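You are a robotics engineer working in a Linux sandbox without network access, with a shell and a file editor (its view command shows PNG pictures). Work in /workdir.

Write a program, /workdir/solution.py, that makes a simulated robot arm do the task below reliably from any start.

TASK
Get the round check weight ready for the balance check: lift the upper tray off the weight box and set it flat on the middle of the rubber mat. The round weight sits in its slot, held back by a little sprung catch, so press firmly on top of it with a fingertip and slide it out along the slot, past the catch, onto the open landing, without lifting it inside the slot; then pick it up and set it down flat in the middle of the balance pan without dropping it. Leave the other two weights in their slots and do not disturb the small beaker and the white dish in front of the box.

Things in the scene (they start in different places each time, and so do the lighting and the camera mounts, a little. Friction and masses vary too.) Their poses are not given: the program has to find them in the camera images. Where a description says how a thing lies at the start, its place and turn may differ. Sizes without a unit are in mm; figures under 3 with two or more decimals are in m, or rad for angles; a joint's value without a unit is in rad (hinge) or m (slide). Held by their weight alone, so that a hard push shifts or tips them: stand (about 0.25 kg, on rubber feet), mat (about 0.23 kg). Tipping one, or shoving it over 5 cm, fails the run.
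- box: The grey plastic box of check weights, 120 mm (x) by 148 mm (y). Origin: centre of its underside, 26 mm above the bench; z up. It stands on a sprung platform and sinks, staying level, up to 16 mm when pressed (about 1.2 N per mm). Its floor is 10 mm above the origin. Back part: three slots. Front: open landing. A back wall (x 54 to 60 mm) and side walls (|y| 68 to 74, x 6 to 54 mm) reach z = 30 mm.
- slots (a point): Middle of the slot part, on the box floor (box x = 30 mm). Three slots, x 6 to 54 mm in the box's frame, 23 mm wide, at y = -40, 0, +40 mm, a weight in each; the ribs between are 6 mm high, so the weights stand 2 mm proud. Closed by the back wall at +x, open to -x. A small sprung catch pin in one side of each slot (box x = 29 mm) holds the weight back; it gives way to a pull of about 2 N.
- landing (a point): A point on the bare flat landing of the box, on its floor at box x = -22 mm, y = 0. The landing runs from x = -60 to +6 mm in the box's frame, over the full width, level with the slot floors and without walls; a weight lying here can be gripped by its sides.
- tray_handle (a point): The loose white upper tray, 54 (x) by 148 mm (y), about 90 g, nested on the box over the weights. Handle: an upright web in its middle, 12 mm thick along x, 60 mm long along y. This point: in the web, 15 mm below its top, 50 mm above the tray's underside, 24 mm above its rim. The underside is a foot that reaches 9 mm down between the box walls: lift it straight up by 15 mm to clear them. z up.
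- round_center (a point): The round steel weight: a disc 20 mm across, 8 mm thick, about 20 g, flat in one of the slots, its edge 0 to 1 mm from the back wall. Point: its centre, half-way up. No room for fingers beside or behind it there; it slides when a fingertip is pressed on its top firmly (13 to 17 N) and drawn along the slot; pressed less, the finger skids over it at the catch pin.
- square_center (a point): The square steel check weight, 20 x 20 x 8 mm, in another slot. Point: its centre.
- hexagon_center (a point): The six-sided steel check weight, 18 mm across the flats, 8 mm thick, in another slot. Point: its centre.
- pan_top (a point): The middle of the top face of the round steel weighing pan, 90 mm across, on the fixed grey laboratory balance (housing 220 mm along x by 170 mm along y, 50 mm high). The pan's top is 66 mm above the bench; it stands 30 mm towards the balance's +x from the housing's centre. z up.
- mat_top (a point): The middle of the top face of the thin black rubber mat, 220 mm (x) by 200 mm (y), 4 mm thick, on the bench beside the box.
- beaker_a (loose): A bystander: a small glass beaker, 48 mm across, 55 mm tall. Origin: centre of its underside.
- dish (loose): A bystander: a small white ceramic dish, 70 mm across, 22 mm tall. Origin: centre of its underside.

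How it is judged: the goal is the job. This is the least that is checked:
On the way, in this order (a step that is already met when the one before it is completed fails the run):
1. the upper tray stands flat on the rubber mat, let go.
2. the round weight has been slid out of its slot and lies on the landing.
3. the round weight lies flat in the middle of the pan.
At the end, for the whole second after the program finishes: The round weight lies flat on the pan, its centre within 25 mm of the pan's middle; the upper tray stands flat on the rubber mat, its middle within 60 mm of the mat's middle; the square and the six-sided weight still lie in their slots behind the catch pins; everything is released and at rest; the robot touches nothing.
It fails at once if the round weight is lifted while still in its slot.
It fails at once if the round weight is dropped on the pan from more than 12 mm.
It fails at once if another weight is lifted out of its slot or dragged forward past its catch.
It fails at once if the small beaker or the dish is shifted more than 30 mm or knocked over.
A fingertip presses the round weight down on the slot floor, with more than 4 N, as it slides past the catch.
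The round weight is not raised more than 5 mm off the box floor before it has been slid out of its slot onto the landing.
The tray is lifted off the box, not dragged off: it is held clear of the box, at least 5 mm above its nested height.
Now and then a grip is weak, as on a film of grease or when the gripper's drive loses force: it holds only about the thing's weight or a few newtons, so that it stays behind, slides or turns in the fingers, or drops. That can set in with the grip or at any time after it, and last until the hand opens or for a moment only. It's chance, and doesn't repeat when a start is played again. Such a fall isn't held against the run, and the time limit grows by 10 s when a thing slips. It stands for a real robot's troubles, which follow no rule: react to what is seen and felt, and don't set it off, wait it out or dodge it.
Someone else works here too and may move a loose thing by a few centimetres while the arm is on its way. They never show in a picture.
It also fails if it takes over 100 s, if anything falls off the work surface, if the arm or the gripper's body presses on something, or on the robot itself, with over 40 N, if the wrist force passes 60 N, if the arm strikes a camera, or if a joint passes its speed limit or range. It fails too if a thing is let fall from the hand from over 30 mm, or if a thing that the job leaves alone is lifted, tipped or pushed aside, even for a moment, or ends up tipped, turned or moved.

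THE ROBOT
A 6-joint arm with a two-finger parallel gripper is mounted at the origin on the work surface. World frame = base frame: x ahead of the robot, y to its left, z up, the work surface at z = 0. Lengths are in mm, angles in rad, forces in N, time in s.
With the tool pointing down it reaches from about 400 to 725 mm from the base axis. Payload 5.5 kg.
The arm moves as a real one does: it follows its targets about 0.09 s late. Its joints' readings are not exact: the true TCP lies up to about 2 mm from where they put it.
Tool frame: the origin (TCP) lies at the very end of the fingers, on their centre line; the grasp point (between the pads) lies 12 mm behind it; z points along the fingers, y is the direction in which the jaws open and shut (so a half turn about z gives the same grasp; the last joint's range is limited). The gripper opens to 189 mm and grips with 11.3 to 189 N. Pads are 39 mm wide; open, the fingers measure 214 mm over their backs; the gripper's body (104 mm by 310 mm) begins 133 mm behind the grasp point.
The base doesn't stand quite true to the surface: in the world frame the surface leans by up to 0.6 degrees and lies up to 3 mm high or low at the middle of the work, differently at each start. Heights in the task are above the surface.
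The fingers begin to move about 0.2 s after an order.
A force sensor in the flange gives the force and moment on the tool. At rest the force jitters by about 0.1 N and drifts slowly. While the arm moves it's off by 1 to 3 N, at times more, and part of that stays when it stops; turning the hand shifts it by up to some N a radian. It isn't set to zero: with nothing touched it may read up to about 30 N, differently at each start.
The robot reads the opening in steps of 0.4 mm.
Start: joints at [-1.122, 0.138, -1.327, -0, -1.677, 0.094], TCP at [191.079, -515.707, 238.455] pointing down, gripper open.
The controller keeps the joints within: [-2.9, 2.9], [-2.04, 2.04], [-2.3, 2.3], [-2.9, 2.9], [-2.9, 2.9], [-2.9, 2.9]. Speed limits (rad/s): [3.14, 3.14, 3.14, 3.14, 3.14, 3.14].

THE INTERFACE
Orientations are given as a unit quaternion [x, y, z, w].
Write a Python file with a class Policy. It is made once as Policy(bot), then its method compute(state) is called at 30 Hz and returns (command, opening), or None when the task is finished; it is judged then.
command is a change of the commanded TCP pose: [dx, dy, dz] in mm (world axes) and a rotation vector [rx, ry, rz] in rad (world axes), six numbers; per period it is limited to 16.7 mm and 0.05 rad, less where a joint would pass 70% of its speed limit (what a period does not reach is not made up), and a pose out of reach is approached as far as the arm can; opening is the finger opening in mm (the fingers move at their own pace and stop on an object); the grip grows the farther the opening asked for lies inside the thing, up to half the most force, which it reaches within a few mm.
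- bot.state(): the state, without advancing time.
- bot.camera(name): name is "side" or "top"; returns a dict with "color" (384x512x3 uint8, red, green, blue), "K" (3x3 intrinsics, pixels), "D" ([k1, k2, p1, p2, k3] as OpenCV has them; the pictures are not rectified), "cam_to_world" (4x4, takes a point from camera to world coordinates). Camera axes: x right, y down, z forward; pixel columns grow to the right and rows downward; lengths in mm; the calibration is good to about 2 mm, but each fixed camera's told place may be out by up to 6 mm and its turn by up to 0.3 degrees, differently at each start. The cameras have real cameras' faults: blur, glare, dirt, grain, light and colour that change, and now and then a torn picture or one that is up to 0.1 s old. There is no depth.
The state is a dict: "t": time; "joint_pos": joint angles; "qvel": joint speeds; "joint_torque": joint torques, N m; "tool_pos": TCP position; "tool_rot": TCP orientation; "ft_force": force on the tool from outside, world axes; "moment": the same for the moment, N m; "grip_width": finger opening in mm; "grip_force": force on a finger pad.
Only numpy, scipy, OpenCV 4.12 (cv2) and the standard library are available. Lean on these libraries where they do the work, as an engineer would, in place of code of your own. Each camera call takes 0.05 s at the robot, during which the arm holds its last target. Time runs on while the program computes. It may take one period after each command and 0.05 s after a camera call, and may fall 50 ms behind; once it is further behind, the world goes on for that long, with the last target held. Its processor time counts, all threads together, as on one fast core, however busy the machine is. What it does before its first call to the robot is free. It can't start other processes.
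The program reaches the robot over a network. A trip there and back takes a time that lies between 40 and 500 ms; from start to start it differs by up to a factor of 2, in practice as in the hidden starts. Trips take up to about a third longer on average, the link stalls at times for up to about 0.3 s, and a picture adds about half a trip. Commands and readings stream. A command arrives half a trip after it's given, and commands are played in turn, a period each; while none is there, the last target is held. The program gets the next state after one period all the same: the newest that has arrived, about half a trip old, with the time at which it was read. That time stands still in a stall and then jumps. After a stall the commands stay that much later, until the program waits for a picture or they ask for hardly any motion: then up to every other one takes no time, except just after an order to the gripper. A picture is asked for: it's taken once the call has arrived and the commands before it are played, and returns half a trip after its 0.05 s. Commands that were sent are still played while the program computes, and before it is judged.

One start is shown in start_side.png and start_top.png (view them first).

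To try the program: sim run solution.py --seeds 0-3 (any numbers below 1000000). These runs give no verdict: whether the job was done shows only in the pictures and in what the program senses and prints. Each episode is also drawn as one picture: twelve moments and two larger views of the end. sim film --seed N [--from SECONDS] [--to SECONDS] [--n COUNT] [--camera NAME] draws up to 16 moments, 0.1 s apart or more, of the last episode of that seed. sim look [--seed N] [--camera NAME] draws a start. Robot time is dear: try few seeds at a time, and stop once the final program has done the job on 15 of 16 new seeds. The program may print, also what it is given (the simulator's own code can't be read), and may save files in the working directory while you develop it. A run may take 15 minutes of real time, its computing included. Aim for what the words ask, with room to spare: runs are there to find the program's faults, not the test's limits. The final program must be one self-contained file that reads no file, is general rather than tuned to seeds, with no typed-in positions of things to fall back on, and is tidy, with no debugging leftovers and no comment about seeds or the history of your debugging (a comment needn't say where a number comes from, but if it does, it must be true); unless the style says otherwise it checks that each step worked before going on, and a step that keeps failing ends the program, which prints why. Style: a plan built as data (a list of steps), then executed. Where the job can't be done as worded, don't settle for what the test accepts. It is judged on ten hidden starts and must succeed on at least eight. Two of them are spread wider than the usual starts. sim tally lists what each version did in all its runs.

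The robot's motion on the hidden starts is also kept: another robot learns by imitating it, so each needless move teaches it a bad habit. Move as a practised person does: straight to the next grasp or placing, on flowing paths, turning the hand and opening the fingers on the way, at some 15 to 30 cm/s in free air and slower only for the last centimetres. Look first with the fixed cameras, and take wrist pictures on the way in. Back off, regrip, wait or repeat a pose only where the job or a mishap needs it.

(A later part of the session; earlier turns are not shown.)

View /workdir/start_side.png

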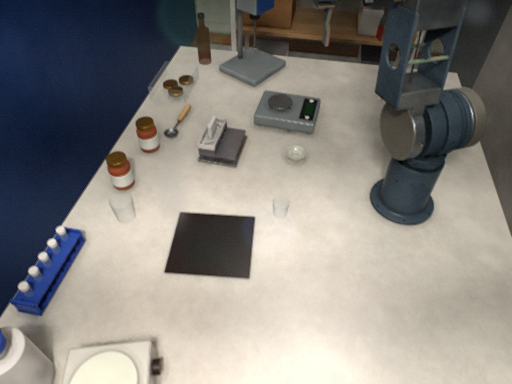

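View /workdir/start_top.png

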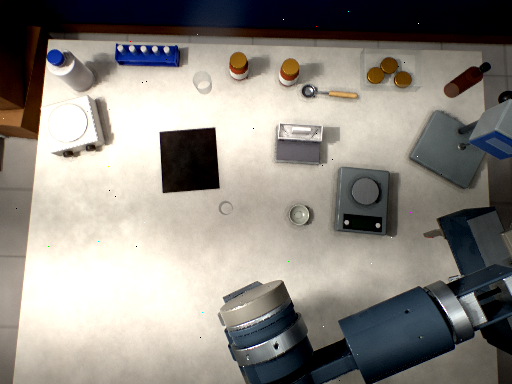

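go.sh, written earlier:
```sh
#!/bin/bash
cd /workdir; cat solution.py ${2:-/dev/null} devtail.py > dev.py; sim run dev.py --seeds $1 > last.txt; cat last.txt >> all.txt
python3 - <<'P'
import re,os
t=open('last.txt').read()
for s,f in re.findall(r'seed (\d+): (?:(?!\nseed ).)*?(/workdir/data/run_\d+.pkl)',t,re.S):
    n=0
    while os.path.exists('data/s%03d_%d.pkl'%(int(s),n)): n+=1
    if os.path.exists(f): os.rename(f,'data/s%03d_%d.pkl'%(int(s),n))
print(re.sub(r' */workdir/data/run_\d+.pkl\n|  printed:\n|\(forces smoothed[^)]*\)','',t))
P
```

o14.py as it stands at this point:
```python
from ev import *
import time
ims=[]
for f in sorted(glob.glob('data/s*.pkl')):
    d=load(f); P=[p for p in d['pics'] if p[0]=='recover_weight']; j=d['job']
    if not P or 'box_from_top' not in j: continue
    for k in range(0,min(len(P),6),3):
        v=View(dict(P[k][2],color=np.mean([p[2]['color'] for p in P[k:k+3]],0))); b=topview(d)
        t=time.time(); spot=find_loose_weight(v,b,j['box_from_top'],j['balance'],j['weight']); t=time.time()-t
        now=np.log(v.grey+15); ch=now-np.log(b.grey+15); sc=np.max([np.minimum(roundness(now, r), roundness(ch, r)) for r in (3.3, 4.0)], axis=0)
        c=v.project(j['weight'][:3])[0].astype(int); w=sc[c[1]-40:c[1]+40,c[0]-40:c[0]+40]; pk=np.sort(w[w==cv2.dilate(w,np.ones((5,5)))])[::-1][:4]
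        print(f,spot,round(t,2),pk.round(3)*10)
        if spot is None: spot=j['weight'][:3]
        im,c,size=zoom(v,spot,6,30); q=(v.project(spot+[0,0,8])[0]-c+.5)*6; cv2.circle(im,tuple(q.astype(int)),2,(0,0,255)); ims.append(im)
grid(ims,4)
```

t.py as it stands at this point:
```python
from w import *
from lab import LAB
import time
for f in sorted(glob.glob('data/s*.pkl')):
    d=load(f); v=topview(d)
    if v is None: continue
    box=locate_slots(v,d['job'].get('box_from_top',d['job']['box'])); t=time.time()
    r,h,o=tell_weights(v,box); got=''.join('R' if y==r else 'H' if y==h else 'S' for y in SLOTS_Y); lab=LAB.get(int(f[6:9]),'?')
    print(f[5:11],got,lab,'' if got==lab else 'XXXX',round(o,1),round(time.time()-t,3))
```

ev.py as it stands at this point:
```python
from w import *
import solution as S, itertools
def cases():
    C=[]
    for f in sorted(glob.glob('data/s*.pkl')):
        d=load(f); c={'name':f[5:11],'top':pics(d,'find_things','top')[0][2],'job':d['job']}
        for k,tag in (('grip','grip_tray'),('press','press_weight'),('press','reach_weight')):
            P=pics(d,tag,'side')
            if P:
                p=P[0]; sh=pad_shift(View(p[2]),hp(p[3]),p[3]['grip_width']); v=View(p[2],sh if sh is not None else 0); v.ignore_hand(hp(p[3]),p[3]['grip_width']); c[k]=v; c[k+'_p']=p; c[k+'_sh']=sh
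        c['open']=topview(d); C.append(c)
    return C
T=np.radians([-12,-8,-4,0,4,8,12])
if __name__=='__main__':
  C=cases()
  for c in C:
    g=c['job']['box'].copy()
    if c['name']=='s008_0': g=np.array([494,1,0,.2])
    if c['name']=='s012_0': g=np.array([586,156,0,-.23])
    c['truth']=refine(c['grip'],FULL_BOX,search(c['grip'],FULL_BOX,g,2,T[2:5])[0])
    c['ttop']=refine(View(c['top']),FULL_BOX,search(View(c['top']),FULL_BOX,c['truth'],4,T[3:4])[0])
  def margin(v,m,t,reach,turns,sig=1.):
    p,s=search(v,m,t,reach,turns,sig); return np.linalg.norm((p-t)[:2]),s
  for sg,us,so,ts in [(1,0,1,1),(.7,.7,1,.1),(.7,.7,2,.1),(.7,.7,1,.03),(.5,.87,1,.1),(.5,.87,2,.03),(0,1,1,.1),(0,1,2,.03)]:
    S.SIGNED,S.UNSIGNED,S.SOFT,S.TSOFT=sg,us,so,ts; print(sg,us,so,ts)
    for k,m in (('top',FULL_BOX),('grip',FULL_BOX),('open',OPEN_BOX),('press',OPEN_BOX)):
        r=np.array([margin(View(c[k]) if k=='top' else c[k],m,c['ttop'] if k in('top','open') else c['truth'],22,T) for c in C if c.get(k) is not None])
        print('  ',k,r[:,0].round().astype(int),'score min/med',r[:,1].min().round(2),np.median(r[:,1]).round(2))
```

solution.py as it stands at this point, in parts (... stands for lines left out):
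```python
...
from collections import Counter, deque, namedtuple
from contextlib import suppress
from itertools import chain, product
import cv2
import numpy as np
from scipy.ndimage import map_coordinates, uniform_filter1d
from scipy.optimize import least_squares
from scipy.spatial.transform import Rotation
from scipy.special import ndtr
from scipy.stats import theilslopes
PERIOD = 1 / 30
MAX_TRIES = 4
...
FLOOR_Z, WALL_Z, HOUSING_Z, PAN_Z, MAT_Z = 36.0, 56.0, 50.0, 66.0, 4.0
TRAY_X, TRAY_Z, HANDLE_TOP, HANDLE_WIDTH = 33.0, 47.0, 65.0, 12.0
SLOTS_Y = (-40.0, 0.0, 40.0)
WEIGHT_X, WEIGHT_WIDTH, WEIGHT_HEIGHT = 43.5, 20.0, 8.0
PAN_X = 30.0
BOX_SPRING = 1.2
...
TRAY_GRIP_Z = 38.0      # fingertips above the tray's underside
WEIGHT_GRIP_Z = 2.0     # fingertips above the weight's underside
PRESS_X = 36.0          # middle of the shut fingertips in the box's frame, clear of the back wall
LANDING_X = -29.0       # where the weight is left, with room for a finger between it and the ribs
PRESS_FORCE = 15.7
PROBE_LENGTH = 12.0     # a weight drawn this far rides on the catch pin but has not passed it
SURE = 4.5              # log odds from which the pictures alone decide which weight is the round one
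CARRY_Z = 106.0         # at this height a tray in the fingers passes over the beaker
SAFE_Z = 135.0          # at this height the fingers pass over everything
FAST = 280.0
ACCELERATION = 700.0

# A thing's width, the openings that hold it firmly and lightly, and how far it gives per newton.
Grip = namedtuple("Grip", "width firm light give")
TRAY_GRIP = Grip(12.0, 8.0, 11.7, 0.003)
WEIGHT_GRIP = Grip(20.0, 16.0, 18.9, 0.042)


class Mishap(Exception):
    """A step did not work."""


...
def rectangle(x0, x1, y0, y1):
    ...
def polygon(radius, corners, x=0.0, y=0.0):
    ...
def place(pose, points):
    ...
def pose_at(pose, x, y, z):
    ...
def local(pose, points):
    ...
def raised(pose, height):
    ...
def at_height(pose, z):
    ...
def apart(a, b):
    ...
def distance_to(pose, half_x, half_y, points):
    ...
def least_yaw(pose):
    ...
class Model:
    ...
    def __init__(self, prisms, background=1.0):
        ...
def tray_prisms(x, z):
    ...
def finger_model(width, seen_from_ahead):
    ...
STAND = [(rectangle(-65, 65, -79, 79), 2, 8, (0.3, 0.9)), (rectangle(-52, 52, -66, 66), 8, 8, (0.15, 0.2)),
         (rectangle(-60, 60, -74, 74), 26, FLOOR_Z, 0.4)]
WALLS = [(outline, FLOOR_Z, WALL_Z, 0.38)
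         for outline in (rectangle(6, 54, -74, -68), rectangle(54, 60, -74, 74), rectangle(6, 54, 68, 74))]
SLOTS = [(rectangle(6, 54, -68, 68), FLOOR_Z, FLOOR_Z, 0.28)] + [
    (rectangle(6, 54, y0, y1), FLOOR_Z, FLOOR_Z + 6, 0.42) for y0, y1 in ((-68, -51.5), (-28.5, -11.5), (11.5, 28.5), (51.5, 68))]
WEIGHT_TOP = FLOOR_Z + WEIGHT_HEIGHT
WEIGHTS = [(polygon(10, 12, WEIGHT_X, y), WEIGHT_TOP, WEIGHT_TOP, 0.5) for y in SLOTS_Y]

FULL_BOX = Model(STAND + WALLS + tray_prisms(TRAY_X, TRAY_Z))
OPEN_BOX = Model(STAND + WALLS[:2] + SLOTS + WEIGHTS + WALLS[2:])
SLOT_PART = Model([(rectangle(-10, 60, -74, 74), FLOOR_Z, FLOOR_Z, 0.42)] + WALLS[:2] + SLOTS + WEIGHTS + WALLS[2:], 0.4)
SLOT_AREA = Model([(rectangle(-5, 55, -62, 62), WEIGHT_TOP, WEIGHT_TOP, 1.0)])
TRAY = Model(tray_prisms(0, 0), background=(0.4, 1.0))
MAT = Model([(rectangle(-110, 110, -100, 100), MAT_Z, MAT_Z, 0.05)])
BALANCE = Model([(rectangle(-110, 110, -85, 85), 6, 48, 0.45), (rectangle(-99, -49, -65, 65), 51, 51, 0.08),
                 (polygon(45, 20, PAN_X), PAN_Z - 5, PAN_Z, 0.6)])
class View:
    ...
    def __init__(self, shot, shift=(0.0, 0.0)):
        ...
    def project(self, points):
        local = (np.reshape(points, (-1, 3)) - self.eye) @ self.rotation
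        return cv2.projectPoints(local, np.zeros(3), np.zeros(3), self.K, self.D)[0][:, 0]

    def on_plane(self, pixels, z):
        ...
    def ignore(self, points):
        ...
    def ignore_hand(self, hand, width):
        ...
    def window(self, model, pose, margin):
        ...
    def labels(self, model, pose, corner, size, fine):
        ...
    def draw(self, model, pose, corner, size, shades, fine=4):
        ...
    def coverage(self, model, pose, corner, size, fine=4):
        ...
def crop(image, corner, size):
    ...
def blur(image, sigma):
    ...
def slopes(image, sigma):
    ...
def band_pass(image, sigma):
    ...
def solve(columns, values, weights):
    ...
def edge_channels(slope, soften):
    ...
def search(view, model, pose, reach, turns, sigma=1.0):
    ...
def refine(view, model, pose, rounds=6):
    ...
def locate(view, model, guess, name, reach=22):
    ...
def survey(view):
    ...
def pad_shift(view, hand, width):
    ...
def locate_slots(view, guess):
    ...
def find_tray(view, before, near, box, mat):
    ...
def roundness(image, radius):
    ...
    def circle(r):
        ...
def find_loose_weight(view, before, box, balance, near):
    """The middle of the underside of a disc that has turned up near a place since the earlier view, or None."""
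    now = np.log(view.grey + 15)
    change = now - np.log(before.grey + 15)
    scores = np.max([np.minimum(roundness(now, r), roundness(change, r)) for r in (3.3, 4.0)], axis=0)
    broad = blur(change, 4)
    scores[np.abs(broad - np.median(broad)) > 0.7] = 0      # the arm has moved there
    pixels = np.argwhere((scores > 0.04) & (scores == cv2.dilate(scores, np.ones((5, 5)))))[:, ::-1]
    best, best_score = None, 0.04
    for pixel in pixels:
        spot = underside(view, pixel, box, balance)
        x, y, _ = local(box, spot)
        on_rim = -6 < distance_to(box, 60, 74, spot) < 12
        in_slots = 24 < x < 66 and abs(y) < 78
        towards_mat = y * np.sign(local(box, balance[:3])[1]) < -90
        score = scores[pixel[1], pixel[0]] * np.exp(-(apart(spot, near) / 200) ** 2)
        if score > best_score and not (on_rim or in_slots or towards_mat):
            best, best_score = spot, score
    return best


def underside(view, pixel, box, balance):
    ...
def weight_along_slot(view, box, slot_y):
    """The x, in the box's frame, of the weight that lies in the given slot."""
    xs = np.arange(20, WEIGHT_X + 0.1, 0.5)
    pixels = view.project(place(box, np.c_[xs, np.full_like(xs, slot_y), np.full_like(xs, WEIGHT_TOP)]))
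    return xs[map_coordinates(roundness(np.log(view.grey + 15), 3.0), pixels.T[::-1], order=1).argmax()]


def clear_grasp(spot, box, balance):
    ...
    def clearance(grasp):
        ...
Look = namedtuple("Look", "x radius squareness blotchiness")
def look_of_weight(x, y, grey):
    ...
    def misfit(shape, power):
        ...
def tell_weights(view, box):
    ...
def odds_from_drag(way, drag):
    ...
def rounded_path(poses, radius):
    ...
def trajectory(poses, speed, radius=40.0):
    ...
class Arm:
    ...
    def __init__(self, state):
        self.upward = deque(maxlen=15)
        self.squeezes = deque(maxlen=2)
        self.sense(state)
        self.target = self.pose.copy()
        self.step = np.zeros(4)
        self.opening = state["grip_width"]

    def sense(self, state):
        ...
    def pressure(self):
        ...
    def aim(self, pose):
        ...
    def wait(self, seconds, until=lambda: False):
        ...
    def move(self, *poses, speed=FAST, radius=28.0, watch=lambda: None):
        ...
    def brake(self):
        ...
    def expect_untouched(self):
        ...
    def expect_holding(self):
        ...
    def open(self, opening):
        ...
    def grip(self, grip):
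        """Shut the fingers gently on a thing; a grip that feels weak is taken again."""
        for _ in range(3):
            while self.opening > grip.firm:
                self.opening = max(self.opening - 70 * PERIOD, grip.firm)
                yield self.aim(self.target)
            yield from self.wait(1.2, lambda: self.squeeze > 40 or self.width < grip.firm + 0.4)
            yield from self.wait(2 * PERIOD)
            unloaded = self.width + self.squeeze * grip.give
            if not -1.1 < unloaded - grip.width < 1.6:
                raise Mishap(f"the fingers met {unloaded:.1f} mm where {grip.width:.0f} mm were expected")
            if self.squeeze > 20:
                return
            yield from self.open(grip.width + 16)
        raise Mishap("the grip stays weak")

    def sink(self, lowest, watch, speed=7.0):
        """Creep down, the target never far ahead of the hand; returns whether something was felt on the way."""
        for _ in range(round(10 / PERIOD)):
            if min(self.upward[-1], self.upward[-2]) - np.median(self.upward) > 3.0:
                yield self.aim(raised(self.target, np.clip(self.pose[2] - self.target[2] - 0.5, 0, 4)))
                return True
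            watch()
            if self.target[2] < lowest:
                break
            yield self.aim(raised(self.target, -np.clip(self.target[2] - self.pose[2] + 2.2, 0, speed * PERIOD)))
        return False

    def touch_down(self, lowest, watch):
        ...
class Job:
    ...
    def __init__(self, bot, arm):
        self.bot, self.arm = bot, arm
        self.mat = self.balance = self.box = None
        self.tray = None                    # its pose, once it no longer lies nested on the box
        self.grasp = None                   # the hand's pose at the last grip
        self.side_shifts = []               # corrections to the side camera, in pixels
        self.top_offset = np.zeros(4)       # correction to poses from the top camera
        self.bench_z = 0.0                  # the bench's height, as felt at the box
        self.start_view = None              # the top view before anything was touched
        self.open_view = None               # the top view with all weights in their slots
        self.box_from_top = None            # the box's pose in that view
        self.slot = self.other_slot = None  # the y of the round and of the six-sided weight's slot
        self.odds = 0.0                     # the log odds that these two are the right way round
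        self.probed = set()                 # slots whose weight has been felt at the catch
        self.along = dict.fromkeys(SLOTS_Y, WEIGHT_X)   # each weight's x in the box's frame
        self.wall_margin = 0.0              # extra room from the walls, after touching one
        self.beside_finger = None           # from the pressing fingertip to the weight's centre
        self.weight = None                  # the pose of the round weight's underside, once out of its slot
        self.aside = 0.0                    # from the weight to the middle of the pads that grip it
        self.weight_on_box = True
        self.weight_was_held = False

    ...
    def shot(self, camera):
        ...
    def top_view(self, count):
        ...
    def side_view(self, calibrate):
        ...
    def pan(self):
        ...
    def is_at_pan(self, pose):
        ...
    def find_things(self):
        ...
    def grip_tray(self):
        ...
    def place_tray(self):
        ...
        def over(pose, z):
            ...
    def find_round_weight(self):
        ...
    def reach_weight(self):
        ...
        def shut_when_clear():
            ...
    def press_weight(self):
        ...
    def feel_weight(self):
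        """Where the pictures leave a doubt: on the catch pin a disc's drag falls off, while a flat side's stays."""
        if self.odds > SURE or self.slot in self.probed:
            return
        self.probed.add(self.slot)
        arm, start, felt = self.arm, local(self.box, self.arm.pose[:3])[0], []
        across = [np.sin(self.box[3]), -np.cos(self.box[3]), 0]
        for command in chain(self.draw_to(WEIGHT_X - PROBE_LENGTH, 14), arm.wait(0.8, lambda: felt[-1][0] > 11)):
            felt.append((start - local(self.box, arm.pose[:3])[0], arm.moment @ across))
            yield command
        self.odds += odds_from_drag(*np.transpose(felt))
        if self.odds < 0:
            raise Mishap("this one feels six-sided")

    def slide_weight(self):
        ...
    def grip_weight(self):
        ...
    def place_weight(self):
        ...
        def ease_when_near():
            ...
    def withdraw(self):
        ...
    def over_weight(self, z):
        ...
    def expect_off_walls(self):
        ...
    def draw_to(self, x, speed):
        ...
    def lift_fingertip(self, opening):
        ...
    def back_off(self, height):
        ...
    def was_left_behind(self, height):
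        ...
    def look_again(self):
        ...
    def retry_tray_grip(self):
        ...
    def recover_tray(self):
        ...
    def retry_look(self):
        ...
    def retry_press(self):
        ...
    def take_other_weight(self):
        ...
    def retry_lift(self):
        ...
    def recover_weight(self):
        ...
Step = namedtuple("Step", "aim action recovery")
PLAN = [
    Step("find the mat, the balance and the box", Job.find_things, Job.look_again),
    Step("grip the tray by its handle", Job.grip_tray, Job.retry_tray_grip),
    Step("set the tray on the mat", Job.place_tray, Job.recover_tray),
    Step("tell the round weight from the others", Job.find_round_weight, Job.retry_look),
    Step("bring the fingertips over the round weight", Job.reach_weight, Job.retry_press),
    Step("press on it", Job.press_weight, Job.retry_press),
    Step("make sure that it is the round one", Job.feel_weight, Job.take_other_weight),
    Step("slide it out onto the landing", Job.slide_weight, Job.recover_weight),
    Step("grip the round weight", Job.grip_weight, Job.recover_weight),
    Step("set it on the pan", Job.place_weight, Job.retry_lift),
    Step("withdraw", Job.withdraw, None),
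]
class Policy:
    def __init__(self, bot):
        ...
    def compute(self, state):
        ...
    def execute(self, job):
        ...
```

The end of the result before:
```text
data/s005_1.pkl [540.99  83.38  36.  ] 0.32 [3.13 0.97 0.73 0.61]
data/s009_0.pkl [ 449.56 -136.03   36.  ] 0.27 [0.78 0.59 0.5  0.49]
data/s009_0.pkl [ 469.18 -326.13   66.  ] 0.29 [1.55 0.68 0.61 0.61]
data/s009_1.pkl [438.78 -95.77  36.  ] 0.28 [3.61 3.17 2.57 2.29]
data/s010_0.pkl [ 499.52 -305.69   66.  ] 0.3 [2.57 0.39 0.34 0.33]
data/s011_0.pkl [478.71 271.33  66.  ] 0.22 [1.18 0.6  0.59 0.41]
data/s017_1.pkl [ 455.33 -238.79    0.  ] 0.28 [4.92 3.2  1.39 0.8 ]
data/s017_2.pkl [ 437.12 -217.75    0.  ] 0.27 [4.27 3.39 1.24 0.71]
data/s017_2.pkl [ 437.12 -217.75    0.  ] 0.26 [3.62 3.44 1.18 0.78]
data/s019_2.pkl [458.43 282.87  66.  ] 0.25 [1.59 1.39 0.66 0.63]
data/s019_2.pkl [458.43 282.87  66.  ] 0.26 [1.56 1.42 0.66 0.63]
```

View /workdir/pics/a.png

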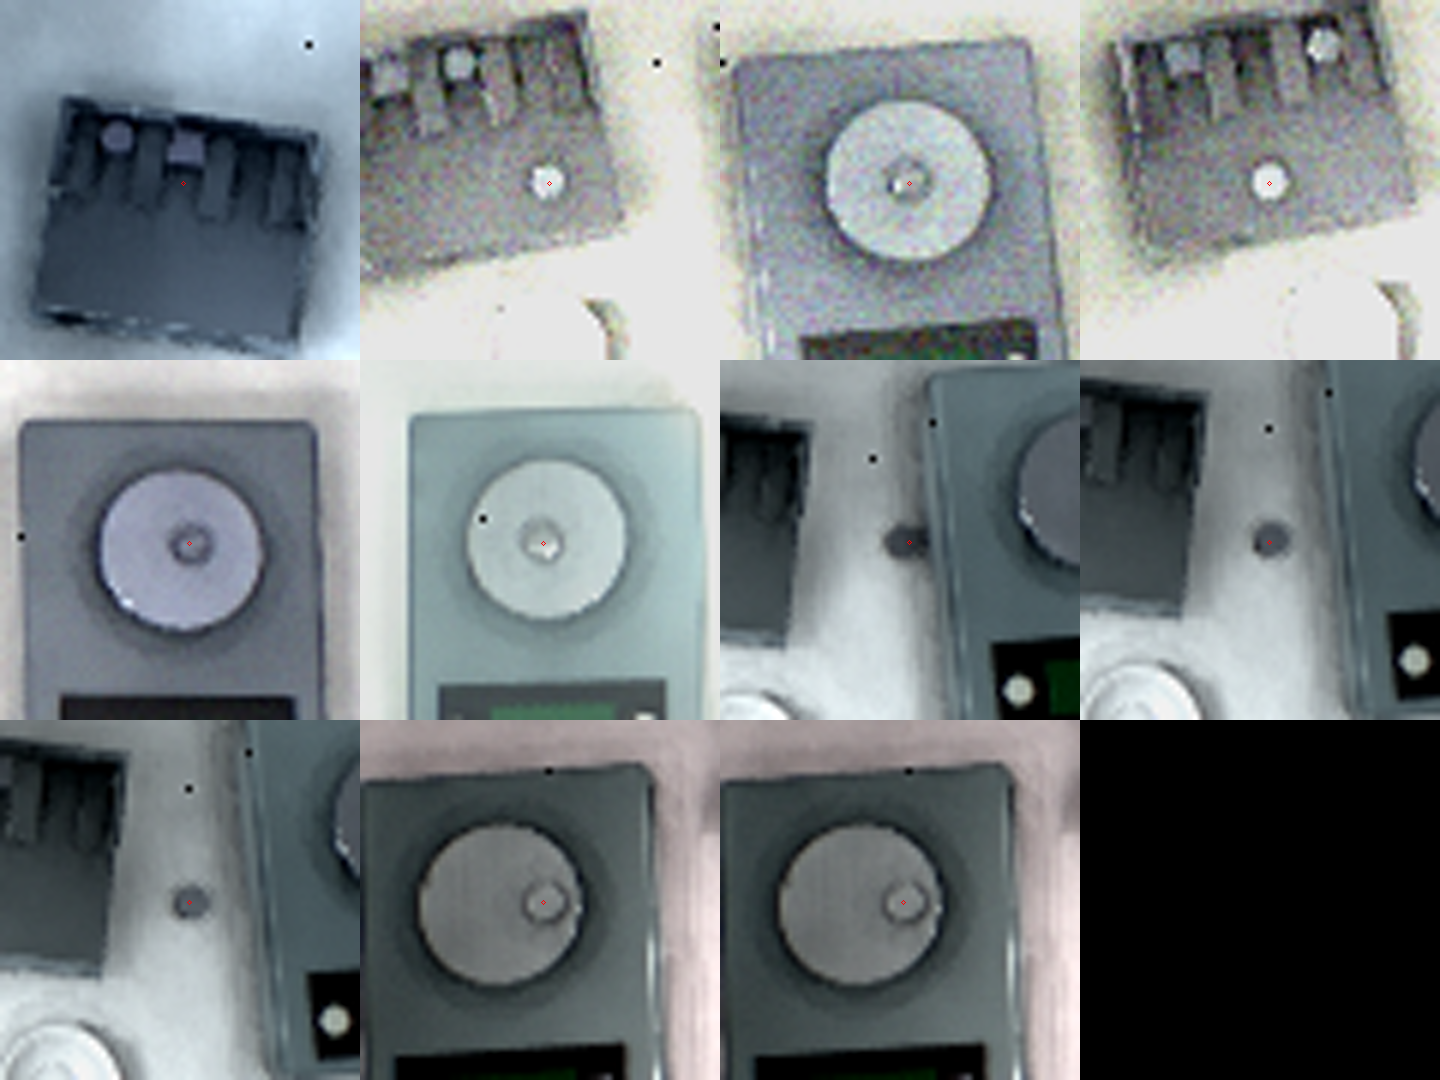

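```bash
cd /workdir && python3 - <<'E'
s=open('solution.py').read()
def rep(a,b):
    global s
    assert s.count(a)==1,a
    s=s.replace(a,b)
rep("(scores > 0.04) &","(scores > 0.085) &")
rep("np.log(view.grey + 15), 3.0)","np.log(view.grey + 15), 3.3)")
open('solution.py','w').write(s)
E
sed -i "s/j\['balance'\],j\['weight'\])/j['balance'],j['weight'] if '005' not in f else j['balance'])/" o14.py; python3 o14.py; ./go.sh 17 i1.py; ./go.sh 19 i2.py
```

```text
data/s005_1.pkl [ 494.57 -346.45   66.  ] 0.26 [3.13 0.97 0.73 0.61]
data/s009_0.pkl [ 449.56 -136.03   36.  ] 0.22 [0.78 0.59 0.5  0.49]
data/s009_0.pkl [ 469.18 -326.13   66.  ] 0.29 [1.55 0.68 0.61 0.61]
data/s009_1.pkl [438.78 -95.77  36.  ] 0.23 [3.61 3.17 2.57 2.29]
data/s010_0.pkl [ 499.52 -305.69   66.  ] 0.24 [2.57 0.39 0.34 0.33]
data/s011_0.pkl [478.71 271.33  66.  ] 0.2 [1.18 0.6  0.59 0.41]
data/s017_1.pkl [ 455.33 -238.79    0.  ] 0.23 [4.92 3.2  1.39 0.8 ]
data/s017_2.pkl [ 437.12 -217.75    0.  ] 0.22 [4.27 3.39 1.24 0.71]
data/s017_2.pkl [ 437.12 -217.75    0.  ] 0.26 [3.62 3.44 1.18 0.78]
data/s019_2.pkl [458.43 282.87  66.  ] 0.22 [1.59 1.39 0.66 0.63]
data/s019_2.pkl [458.43 282.87  66.  ] 0.23 [1.56 1.42 0.66 0.63]
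seed 17: ran (36.48 s, 1.41 s of it while the program computed)
  peaks : {'wrist_N': 22.72, 'joint_speed': 0.26}
      5.5 grip_tray box [470.85 -98.71  -0.    -0.11] tray None w 11.7 sq 94
      9.8 place_tray d z   2 . 6   s q   1 2
      10.5 find_round_weight -40.0 40.0 9.1 [ 8.06 -4.91 -0.   -0.01]
      13.4 reach_weight [471.28 -95.95  -0.    -0.1 ] off [ 8.48 -2.15  0.    0.  ]
      14.7 press_weight bench 1.8 p 13.3
      14.7 feel_weight 9.1
      18.9 grip_weight width 19.8 weight [ 434.07 -132.03   37.78   -0.1 ]
    INJECT place_weight [ 450.32 -192.78   91.78   -0.1 ]
    Could not set it on the pan: it slipped from the fingers.
      30.3 grip_weight width 19.7 weight [ 476.58 -191.69    1.78   -0.01]
      34.1 place_weight dz -2.9
    Done: the tray is on the mat and the round weight on the pan.
seed 17 drawn, picture: /workdir/pics/film_43_17.png
1 run

seed 19: ran (36.16 s, 1.52 s of it while the program computed)
  peaks : {'wrist_N': 18.97, 'joint_speed': 0.28}
      6.4 grip_tray box [540.65  88.64  -0.    -0.33] tray None w 11.7 sq 94
      10.3 place_tray d z   3 . 8   s q   1 1
      11.0 find_round_weight 0.0 40.0 8.8 [-4.26 -5.13 -0.   -0.01]
      13.8 reach_weight [539.74  90.76  -0.    -0.32] off [-5.18 -3.02  0.    0.  ]
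      15.2 press_weight bench 2.8 p 13.1
      15.2 feel_weight 8.8
      19.6 grip_weight width 19.8 weight [508.    98.19  38.78  -0.32]
    INJECT place_weight [472.45 231.07  92.78  -0.32]
    Could not set it on the pan: it slipped from the fingers.
      31.5 grip_weight width 19.7 weight [453.25 279.86  68.78   0.01]
      33.8 place_weight dz 0.5
    Done: the tray is on the mat and the round weight on the pan.
seed 19 drawn, picture: /workdir/pics/film_44_19.png
1 run
```

```bash
cd /workdir && cat > o15.py <<'E'
from ev import *
d=load('data/s019_3.pkl')
for st,tg,o in d['log']:
    if 9.3<st['t']<10.4: print('%.2f'%st['t'],round(st['tool_pos'][2],1),round(tg[2],1),np.array(st['ft_force']),np.array(st['moment']),round(st['grip_force'],1),o)
E
python3 o15.py
```

```text
9.33 74.6 66.3 [-2.16 -5.28  5.02] [ 0.09 -0.07 -0.02] 11.4 11.7
9.37 74.1 63.9 [-1.22 -5.33  5.1 ] [ 0.06 -0.09 -0.02] 11.4 11.7
9.40 73.3 61.5 [-1.22 -5.21  3.97] [ 0.09 -0.07 -0.01] 11.4 11.7
9.43 72.3 58.9 [-0.31 -4.25  5.21] [ 0.12 -0.14 -0.01] 11.4 11.7
9.47 70.8 56.3 [-0.4  -5.02  5.31] [ 0.11 -0.15 -0.03] 11.4 11.7
9.49 69.3 53.7 [-0.66 -3.99  5.04] [ 0.11 -0.14 -0.02] 11.4 11.7
9.53 66.3 51.3 [-1.22 -4.21  4.62] [ 0.09 -0.1  -0.02] 11.4 11.7
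9.56 64.3 49.2 [-1.17 -5.35  5.  ] [ 0.08 -0.06 -0.01] 11.4 11.7
9.60 61.0 47.6 [-2.21 -4.22  3.29] [ 0.07 -0.01 -0.01] 11.4 11.7
9.62 59.1 46.5 [-1.7  -5.42  3.82] [ 0.06  0.01 -0.02] 11.4 11.7
9.66 56.7 45.9 [-2.   -4.67  3.5 ] [ 0.07  0.03 -0.02] 11.4 11.7
9.70 54.0 45.6 [-1.64 -4.44  4.3 ] [ 0.05  0.   -0.03] 11.4 11.7
9.73 52.2 45.5 [-1.88 -4.86  3.86] [ 0.07  0.   -0.01] 11.4 11.7
9.77 50.7 45.5 [-2.06 -4.94  3.73] [ 0.06 -0.02 -0.01] 11.4 11.7
9.80 49.5 45.5 [-1.56 -5.82  3.96] [ 0.08 -0.05 -0.03] 11.4 11.7
9.83 48.7 45.5 [-1.27 -5.14  4.38] [ 0.09 -0.05 -0.03] 11.4 11.7
9.85 48.4 45.5 [-1.18 -5.15  4.9 ] [ 0.05 -0.1  -0.04] 11.4 11.7
9.90 47.7 45.5 [-1.05 -5.36  4.22] [ 0.09 -0.05 -0.02] 11.4 11.7
9.93 47.4 45.2 [-1.1  -5.05  4.07] [ 0.09 -0.04 -0.03] 11.4 11.7
9.96 47.2 45.0 [-0.98 -5.67  4.13] [ 0.08 -0.04 -0.03] 11.4 11.7
10.00 47.1 44.9 [-1.2  -5.39  4.24] [ 0.09 -0.05 -0.03] 11.4 11.7
10.03 47.0 44.8 [-0.94 -5.4   4.71] [ 0.09 -0.04 -0.03] 11.4 11.7
10.07 46.8 44.6 [-0.89 -5.44  4.25] [ 0.09 -0.05 -0.03] 11.4 11.7
10.09 46.7 44.5 [-1.06 -5.5   4.45] [ 0.08 -0.06 -0.03] 11.4 11.7
10.12 46.5 44.3 [-1.46 -5.36  4.39] [ 0.1  -0.02 -0.03] 11.4 11.7
10.17 46.3 44.1 [-1.29 -5.46  3.98] [ 0.08 -0.04 -0.04] 11.4 11.7
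10.20 46.1 43.9 [-1.82 -5.95  6.31] [0.05 0.25 0.03] 11.5 11.7
10.23 46.1 43.9 [-3.17 -8.03 10.87] [-0.38  0.49  0.04] 11.4 11.7
10.27 46.0 45.5 [-4.04 -9.34 11.82] [-0.76  0.82  0.06] 11.6 11.7
10.29 45.9 45.5 [-2.94 -9.27 12.22] [-0.68  0.66  0.07] 11.4 40
10.33 45.8 45.6 [-5.32 -6.31 24.44] [-0.09  1.03  0.02] 11.5 40
```

```bash
cd /workdir && cat > o16.py <<'E'
from ev import *
for f in sorted(glob.glob('data/s*.pkl')):
    d=load(f); L=d['log']; F=np.array([s['ft_force'][2] for s,_,_ in L]); O=np.array([o for _,_,o in L]); Z=np.array([s['tool_pos'][2] for s,_,_ in L]); T=np.array([t[2] for _,t,_ in L])
    for light in (11.7,18.9):
        i=[k for k in range(1,len(O)) if abs(O[k-1]-light)<1e-6 and O[k]>30]
        if not i: continue
        e=i[0]; 
        st=[k for k in range(e-90,e) if O[k]==light and abs(T[k]-T[k-1])<.24 and Z[k]-T[k]<12 and T[k]<T[e]+9]
        if not st: continue
        r=range(st[0],e-5)
        if not len(r): continue
        print(f,light,len(r),[round(max(min(F[k],F[k-1])-np.median(F[k-w+1:k+1]) for k in r),1) for w in (15,30,45,60)],'lead',round(Z[st[0]]-T[st[0]],1),'peak',round(F[e-3:e+15].max()-np.median(F[e-30:e]),1))
E
python3 o16.py | sed 's/np.float64//g'
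```

```text
data/s005_1.pkl 11.7 14 [(0.6), (0.3), (0.4), (0.3)] lead 8.5 peak 12.4
data/s006_0.pkl 11.7 32 [(0.6), (0.5), (0.3), (0.2)] lead 6.6 peak 14.6
data/s006_1.pkl 11.7 31 [(0.4), (0.4), (0.4), (0.4)] lead 7.1 peak 12.0
data/s007_0.pkl 11.7 45 [(0.5), (0.7), (0.7), (0.7)] lead 8.7 peak 18.7
data/s008_0.pkl 11.7 30 [(0.6), (0.6), (0.6), (0.6)] lead 9.6 peak 15.4
data/s008_2.pkl 11.7 35 [(0.5), (0.5), (0.5), (0.5)] lead 9.0 peak 14.9
data/s008_2.pkl 18.9 44 [(0.7), (0.7), (0.8), (0.7)] lead 11.7 peak 19.7
data/s009_0.pkl 11.7 29 [(0.6), (0.6), (0.6), (0.7)] lead 7.3 peak 14.8
data/s009_1.pkl 11.7 30 [(0.5), (0.5), (0.6), (0.6)] lead 7.3 peak 19.9
data/s010_0.pkl 11.7 15 [(0.7), (0.4), (-0.1), (-0.1)] lead 9.6 peak 15.3
data/s011_0.pkl 11.7 24 [(0.5), (0.4), (0.5), (0.4)] lead 10.7 peak 9.2
data/s012_1.pkl 11.7 14 [(0.5), (0.0), (0.1), (0.2)] lead 7.9 peak 14.1
data/s012_3.pkl 18.9 41 [(0.6), (0.6), (0.3), (0.3)] lead 10.3 peak 16.2
data/s013_0.pkl 11.7 28 [(0.7), (0.7), (0.7), (0.5)] lead 11.0 peak 14.0
data/s014_1.pkl 11.7 31 [(0.8), (0.6), (0.5), (0.7)] lead 8.0 peak 11.9
data/s014_1.pkl 18.9 32 [(0.7), (0.7), (0.8), (0.8)] lead 11.9 peak 18.1
data/s015_1.pkl 11.7 20 [(0.8), (1.4), (2.1), (2.4)] lead 11.9 peak 12.3
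data/s015_1.pkl 18.9 44 [(0.5), (0.5), (0.5), (0.5)] lead 10.2 peak 19.7
data/s016_0.pkl 11.7 31 [(0.8), (0.8), (1.2), (1.0)] lead 10.9 peak 19.5
data/s016_0.pkl 18.9 41 [(0.4), (0.5), (0.6), (0.5)] lead 10.5 peak 21.0
data/s017_0.pkl 11.7 12 [(0.6), (-0.0), (0.0), (0.0)] lead 7.0 peak 20.3
data/s017_0.pkl 18.9 42 [(0.3), (0.6), (0.4), (0.2)] lead 9.8 peak 18.5
data/s017_1.pkl 11.7 10 [(0.2), (-0.1), (-0.1), (-0.2)] lead 6.7 peak 7.5
data/s017_2.pkl 11.7 13 [(0.8), (0.4), (0.4), (0.4)] lead 10.6 peak 15.7
data/s017_3.pkl 11.7 12 [(0.5), (0.2), (0.2), (0.3)] lead 7.0 peak 18.1
data/s017_3.pkl 18.9 46 [(0.8), (0.8), (0.9), (0.8)] lead 10.4 peak 7.2
data/s018_0.pkl 11.7 33 [(0.4), (0.7), (0.6), (0.7)] lead 10.3 peak 15.0
data/s018_0.pkl 18.9 37 [(0.5), (0.2), (0.2), (0.2)] lead 11.4 peak 17.6
data/s019_0.pkl 11.7 37 [(0.9), (0.5), (0.4), (0.4)] lead 6.6 peak 17.0
data/s019_0.pkl 18.9 31 [(0.7), (0.6), (0.5), (0.2)] lead 11.2 peak 17.5
data/s019_2.pkl 11.7 37 [(0.5), (0.3), (0.1), (0.2)] lead 7.2 peak 18.7
data/s019_2.pkl 18.9 1 [(-0.2), (-0.3), (-1.1), (-0.9)] lead 7.2 peak 0.7
data/s019_3.pkl 11.7 12 [(0.1), (0.0), (0.0), (0.0)] lead 6.7 peak 20.1
```

```bash
cd /workdir && python3 - <<'E'
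s=open('solution.py').read()
def rep(a,b):
    global s
    assert s.count(a)==1,a
    s=s.replace(a,b)
rep("deque(maxlen=15)","deque(maxlen=30)")
rep('''            if min(self.upward[-1], self.upward[-2]) - np.median(self.upward) > 3.0:
                yield self.aim(raised(self.target, np.clip(self.pose[2] - self.target[2] - 0.5, 0, 4)))
''','''            lead = self.pose[2] - self.target[2]
            if lead < 6 and min(self.upward[-1], self.upward[-2]) - np.median(self.upward) > 3.0:
                yield self.aim(raised(self.target, np.clip(lead - 0.5, 0, 4)))
''')
rep("-np.clip(self.target[2] - self.pose[2] + 2.2, 0, speed * PERIOD)","-np.clip(2.2 - lead, 0, speed * PERIOD)")
rep("if not -1.1 < unloaded","if not -0.8 < unloaded")
rep('''        local = (np.reshape(points, (-1, 3)) - self.eye) @ self.rotation
        return cv2.projectPoints(local,''','''        ahead = (np.reshape(points, (-1, 3)) - self.eye) @ self.rotation
        return cv2.projectPoints(ahead,''')
rep('''        self.odds += odds_from_drag(*np.transpose(felt))''','''        self.odds += odds_from_drag(*np.transpose(felt))''')
open('solution.py','w').write(s)
E
awk 'length>120{print FILENAME":"NR": "$0}' solution.py; for n in $(grep -oP '^[A-Z_]+(?=[ ,])|(?<=, )[A-Z_]{3,}(?=.* = )|(?<=^def )\w+|(?<=    def )\w+' solution.py | sort -u); do c=$(grep -cw $n solution.py); [ $c -lt 2 ] && echo unused $n; done
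```

```text
solution.py:150:     (rectangle(6, 54, y0, y1), FLOOR_Z, FLOOR_Z + 6, 0.42) for y0, y1 in ((-68, -51.5), (-28.5, -11.5), (11.5, 28.5), (51.5, 68))]
solution.py:156: SLOT_PART = Model([(rectangle(-10, 60, -74, 74), FLOOR_Z, FLOOR_Z, 0.42)] + WALLS[:2] + SLOTS + WEIGHTS + WALLS[2:], 0.4)
solution.py:314:     if np.hypot(*(view.eye - found[:3])[:2]) > 0.7 * view.eye[2]:   # a slanting view has false fits along its line of sight
solution.py:416:     pan, housing, floor, bench = (np.r_[view.on_plane(pixel, z + WEIGHT_HEIGHT)[:2], z] for z in (PAN_Z, HOUSING_Z, FLOOR_Z, 0))
solution.py:458:     """Fit a disc and a square to the pixels of one slot, given at x, y from the slot's line in the weights' top plane."""
solution.py:522:         a, b = (corner + (end - corner) * min(0.5, radius / (np.linalg.norm(end - corner) + 1e-6)) for end in (before, after))
solution.py:782:         yield from arm.move(self.over_weight(WALL_Z + 8), self.over_weight(WEIGHT_TOP - 5), speed=50, watch=self.expect_off_walls)
solution.py:844:             yield from arm.move(at_height(arm.target, rest[2] + 22), raised(rest, 22), raised(rest, 4), watch=ease_when_near)
unused HANDLE_WIDTH
unused WEIGHT_WIDTH
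unused compute
```

```bash
cd /workdir && python3 - <<'E'
s=open('solution.py').read()
def rep(a,b):
    global s
    assert s.count(a)==1,a
    s=s.replace(a,b)
rep("Grip(12.0, 8.0","Grip(HANDLE_WIDTH, 8.0"); rep("Grip(20.0, 16.0","Grip(WEIGHT_WIDTH, 16.0")
rep("FLOOR_Z + 6, 0.42) for y0, y1 in","FLOOR_Z + 6, 0.42)\n    for y0, y1 in")
rep("SLOT_PART = Model([(rectangle(-10, 60, -74, 74), FLOOR_Z, FLOOR_Z, 0.42)] + WALLS[:2] + SLOTS + WEIGHTS + WALLS[2:], 0.4)",
    "SLOT_PART = Model([(rectangle(-10, 60, -74, 74), FLOOR_Z, FLOOR_Z, 0.42)] + INSIDE, background=0.4)")
rep("OPEN_BOX = Model(STAND + WALLS[:2] + SLOTS + WEIGHTS + WALLS[2:])","OPEN_BOX = Model(STAND + INSIDE)")
rep("WEIGHT_TOP, 0.5) for y in SLOTS_Y]\n","WEIGHT_TOP, 0.5) for y in SLOTS_Y]\nINSIDE = WALLS[:2] + SLOTS + WEIGHTS + WALLS[2:]\n")
rep("    if np.hypot(*(view.eye - found[:3])[:2]) > 0.7 * view.eye[2]:   # a slanting view has false fits along its line of sight",
    "    if apart(view.eye, found) > 0.7 * view.eye[2]:      # a slanting view has false fits along its line of sight")
rep("WEIGHT_HEIGHT)[:2], z] for z in (PAN_Z,","WEIGHT_HEIGHT)[:2], z]\n                                  for z in (PAN_Z,")
rep("Fit a disc and a square to the pixels of one slot, given at x, y from the slot's line in the weights' top plane.","Fit a disc and a square to the pixels of one slot; x is the box's, y counts from the slot's line.")
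rep("+ 1e-6)) for end in (before, after))","+ 1e-6))\n                for end in (before, after))")
rep("self.over_weight(WEIGHT_TOP - 5), speed=50, watch","self.over_weight(WEIGHT_TOP - 5),\n                            speed=50, watch")
rep("raised(rest, 4), watch=ease","raised(rest, 4),\n                                watch=ease")
rep("        self.weight_on_box = True\n        self.weight_was_held","        self.weight_on_box = True\n        self.weight_was_held")
open('solution.py','w').write(s)
E
python3 -c "import solution"; cp solution.py v_final1.py; sim run solution.py --seeds 100-103
```

```text
seed 100: ran (24.76 s, 1.13 s of it while the program computed)
  peaks (forces smoothed over 0.04 s; joint_speed as a share of its limit): {'wrist_N': 21.8, 'joint_speed': 0.29}
  printed:
    Done: the tray is on the mat and the round weight on the pan.
seed 101: ran (25.25 s, 1.17 s of it while the program computed)
  peaks (forces smoothed over 0.04 s; joint_speed as a share of its limit): {'wrist_N': 22.97, 'joint_speed': 0.25}
  printed:
    Done: the tray is on the mat and the round weight on the pan.
seed 102: ran (26.01 s, 1.18 s of it while the program computed)
  peaks (forces smoothed over 0.04 s; joint_speed as a share of its limit): {'wrist_N': 21.47, 'joint_speed': 0.27}; upsets: ['mat was moved 26 mm at 7.3 s']
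  printed:
    Done: the tray is on the mat and the round weight on the pan.
seed 103: ran (27.03 s, 0.97 s of it while the program computed)
  peaks (forces smoothed over 0.04 s; joint_speed as a share of its limit): {'wrist_N': 23.92, 'joint_speed': 0.21}; upsets: ['mat was moved 18 mm at 2.2 s']
  printed:
    Done: the tray is on the mat and the round weight on the pan.
seed 100 drawn, picture: /workdir/pics/film_48_100.png
seed 101 drawn, picture: /workdir/pics/film_48_101.png
seed 102 drawn, picture: /workdir/pics/film_48_102.png
seed 103 drawn, picture: /workdir/pics/film_48_103.png
4 run
```

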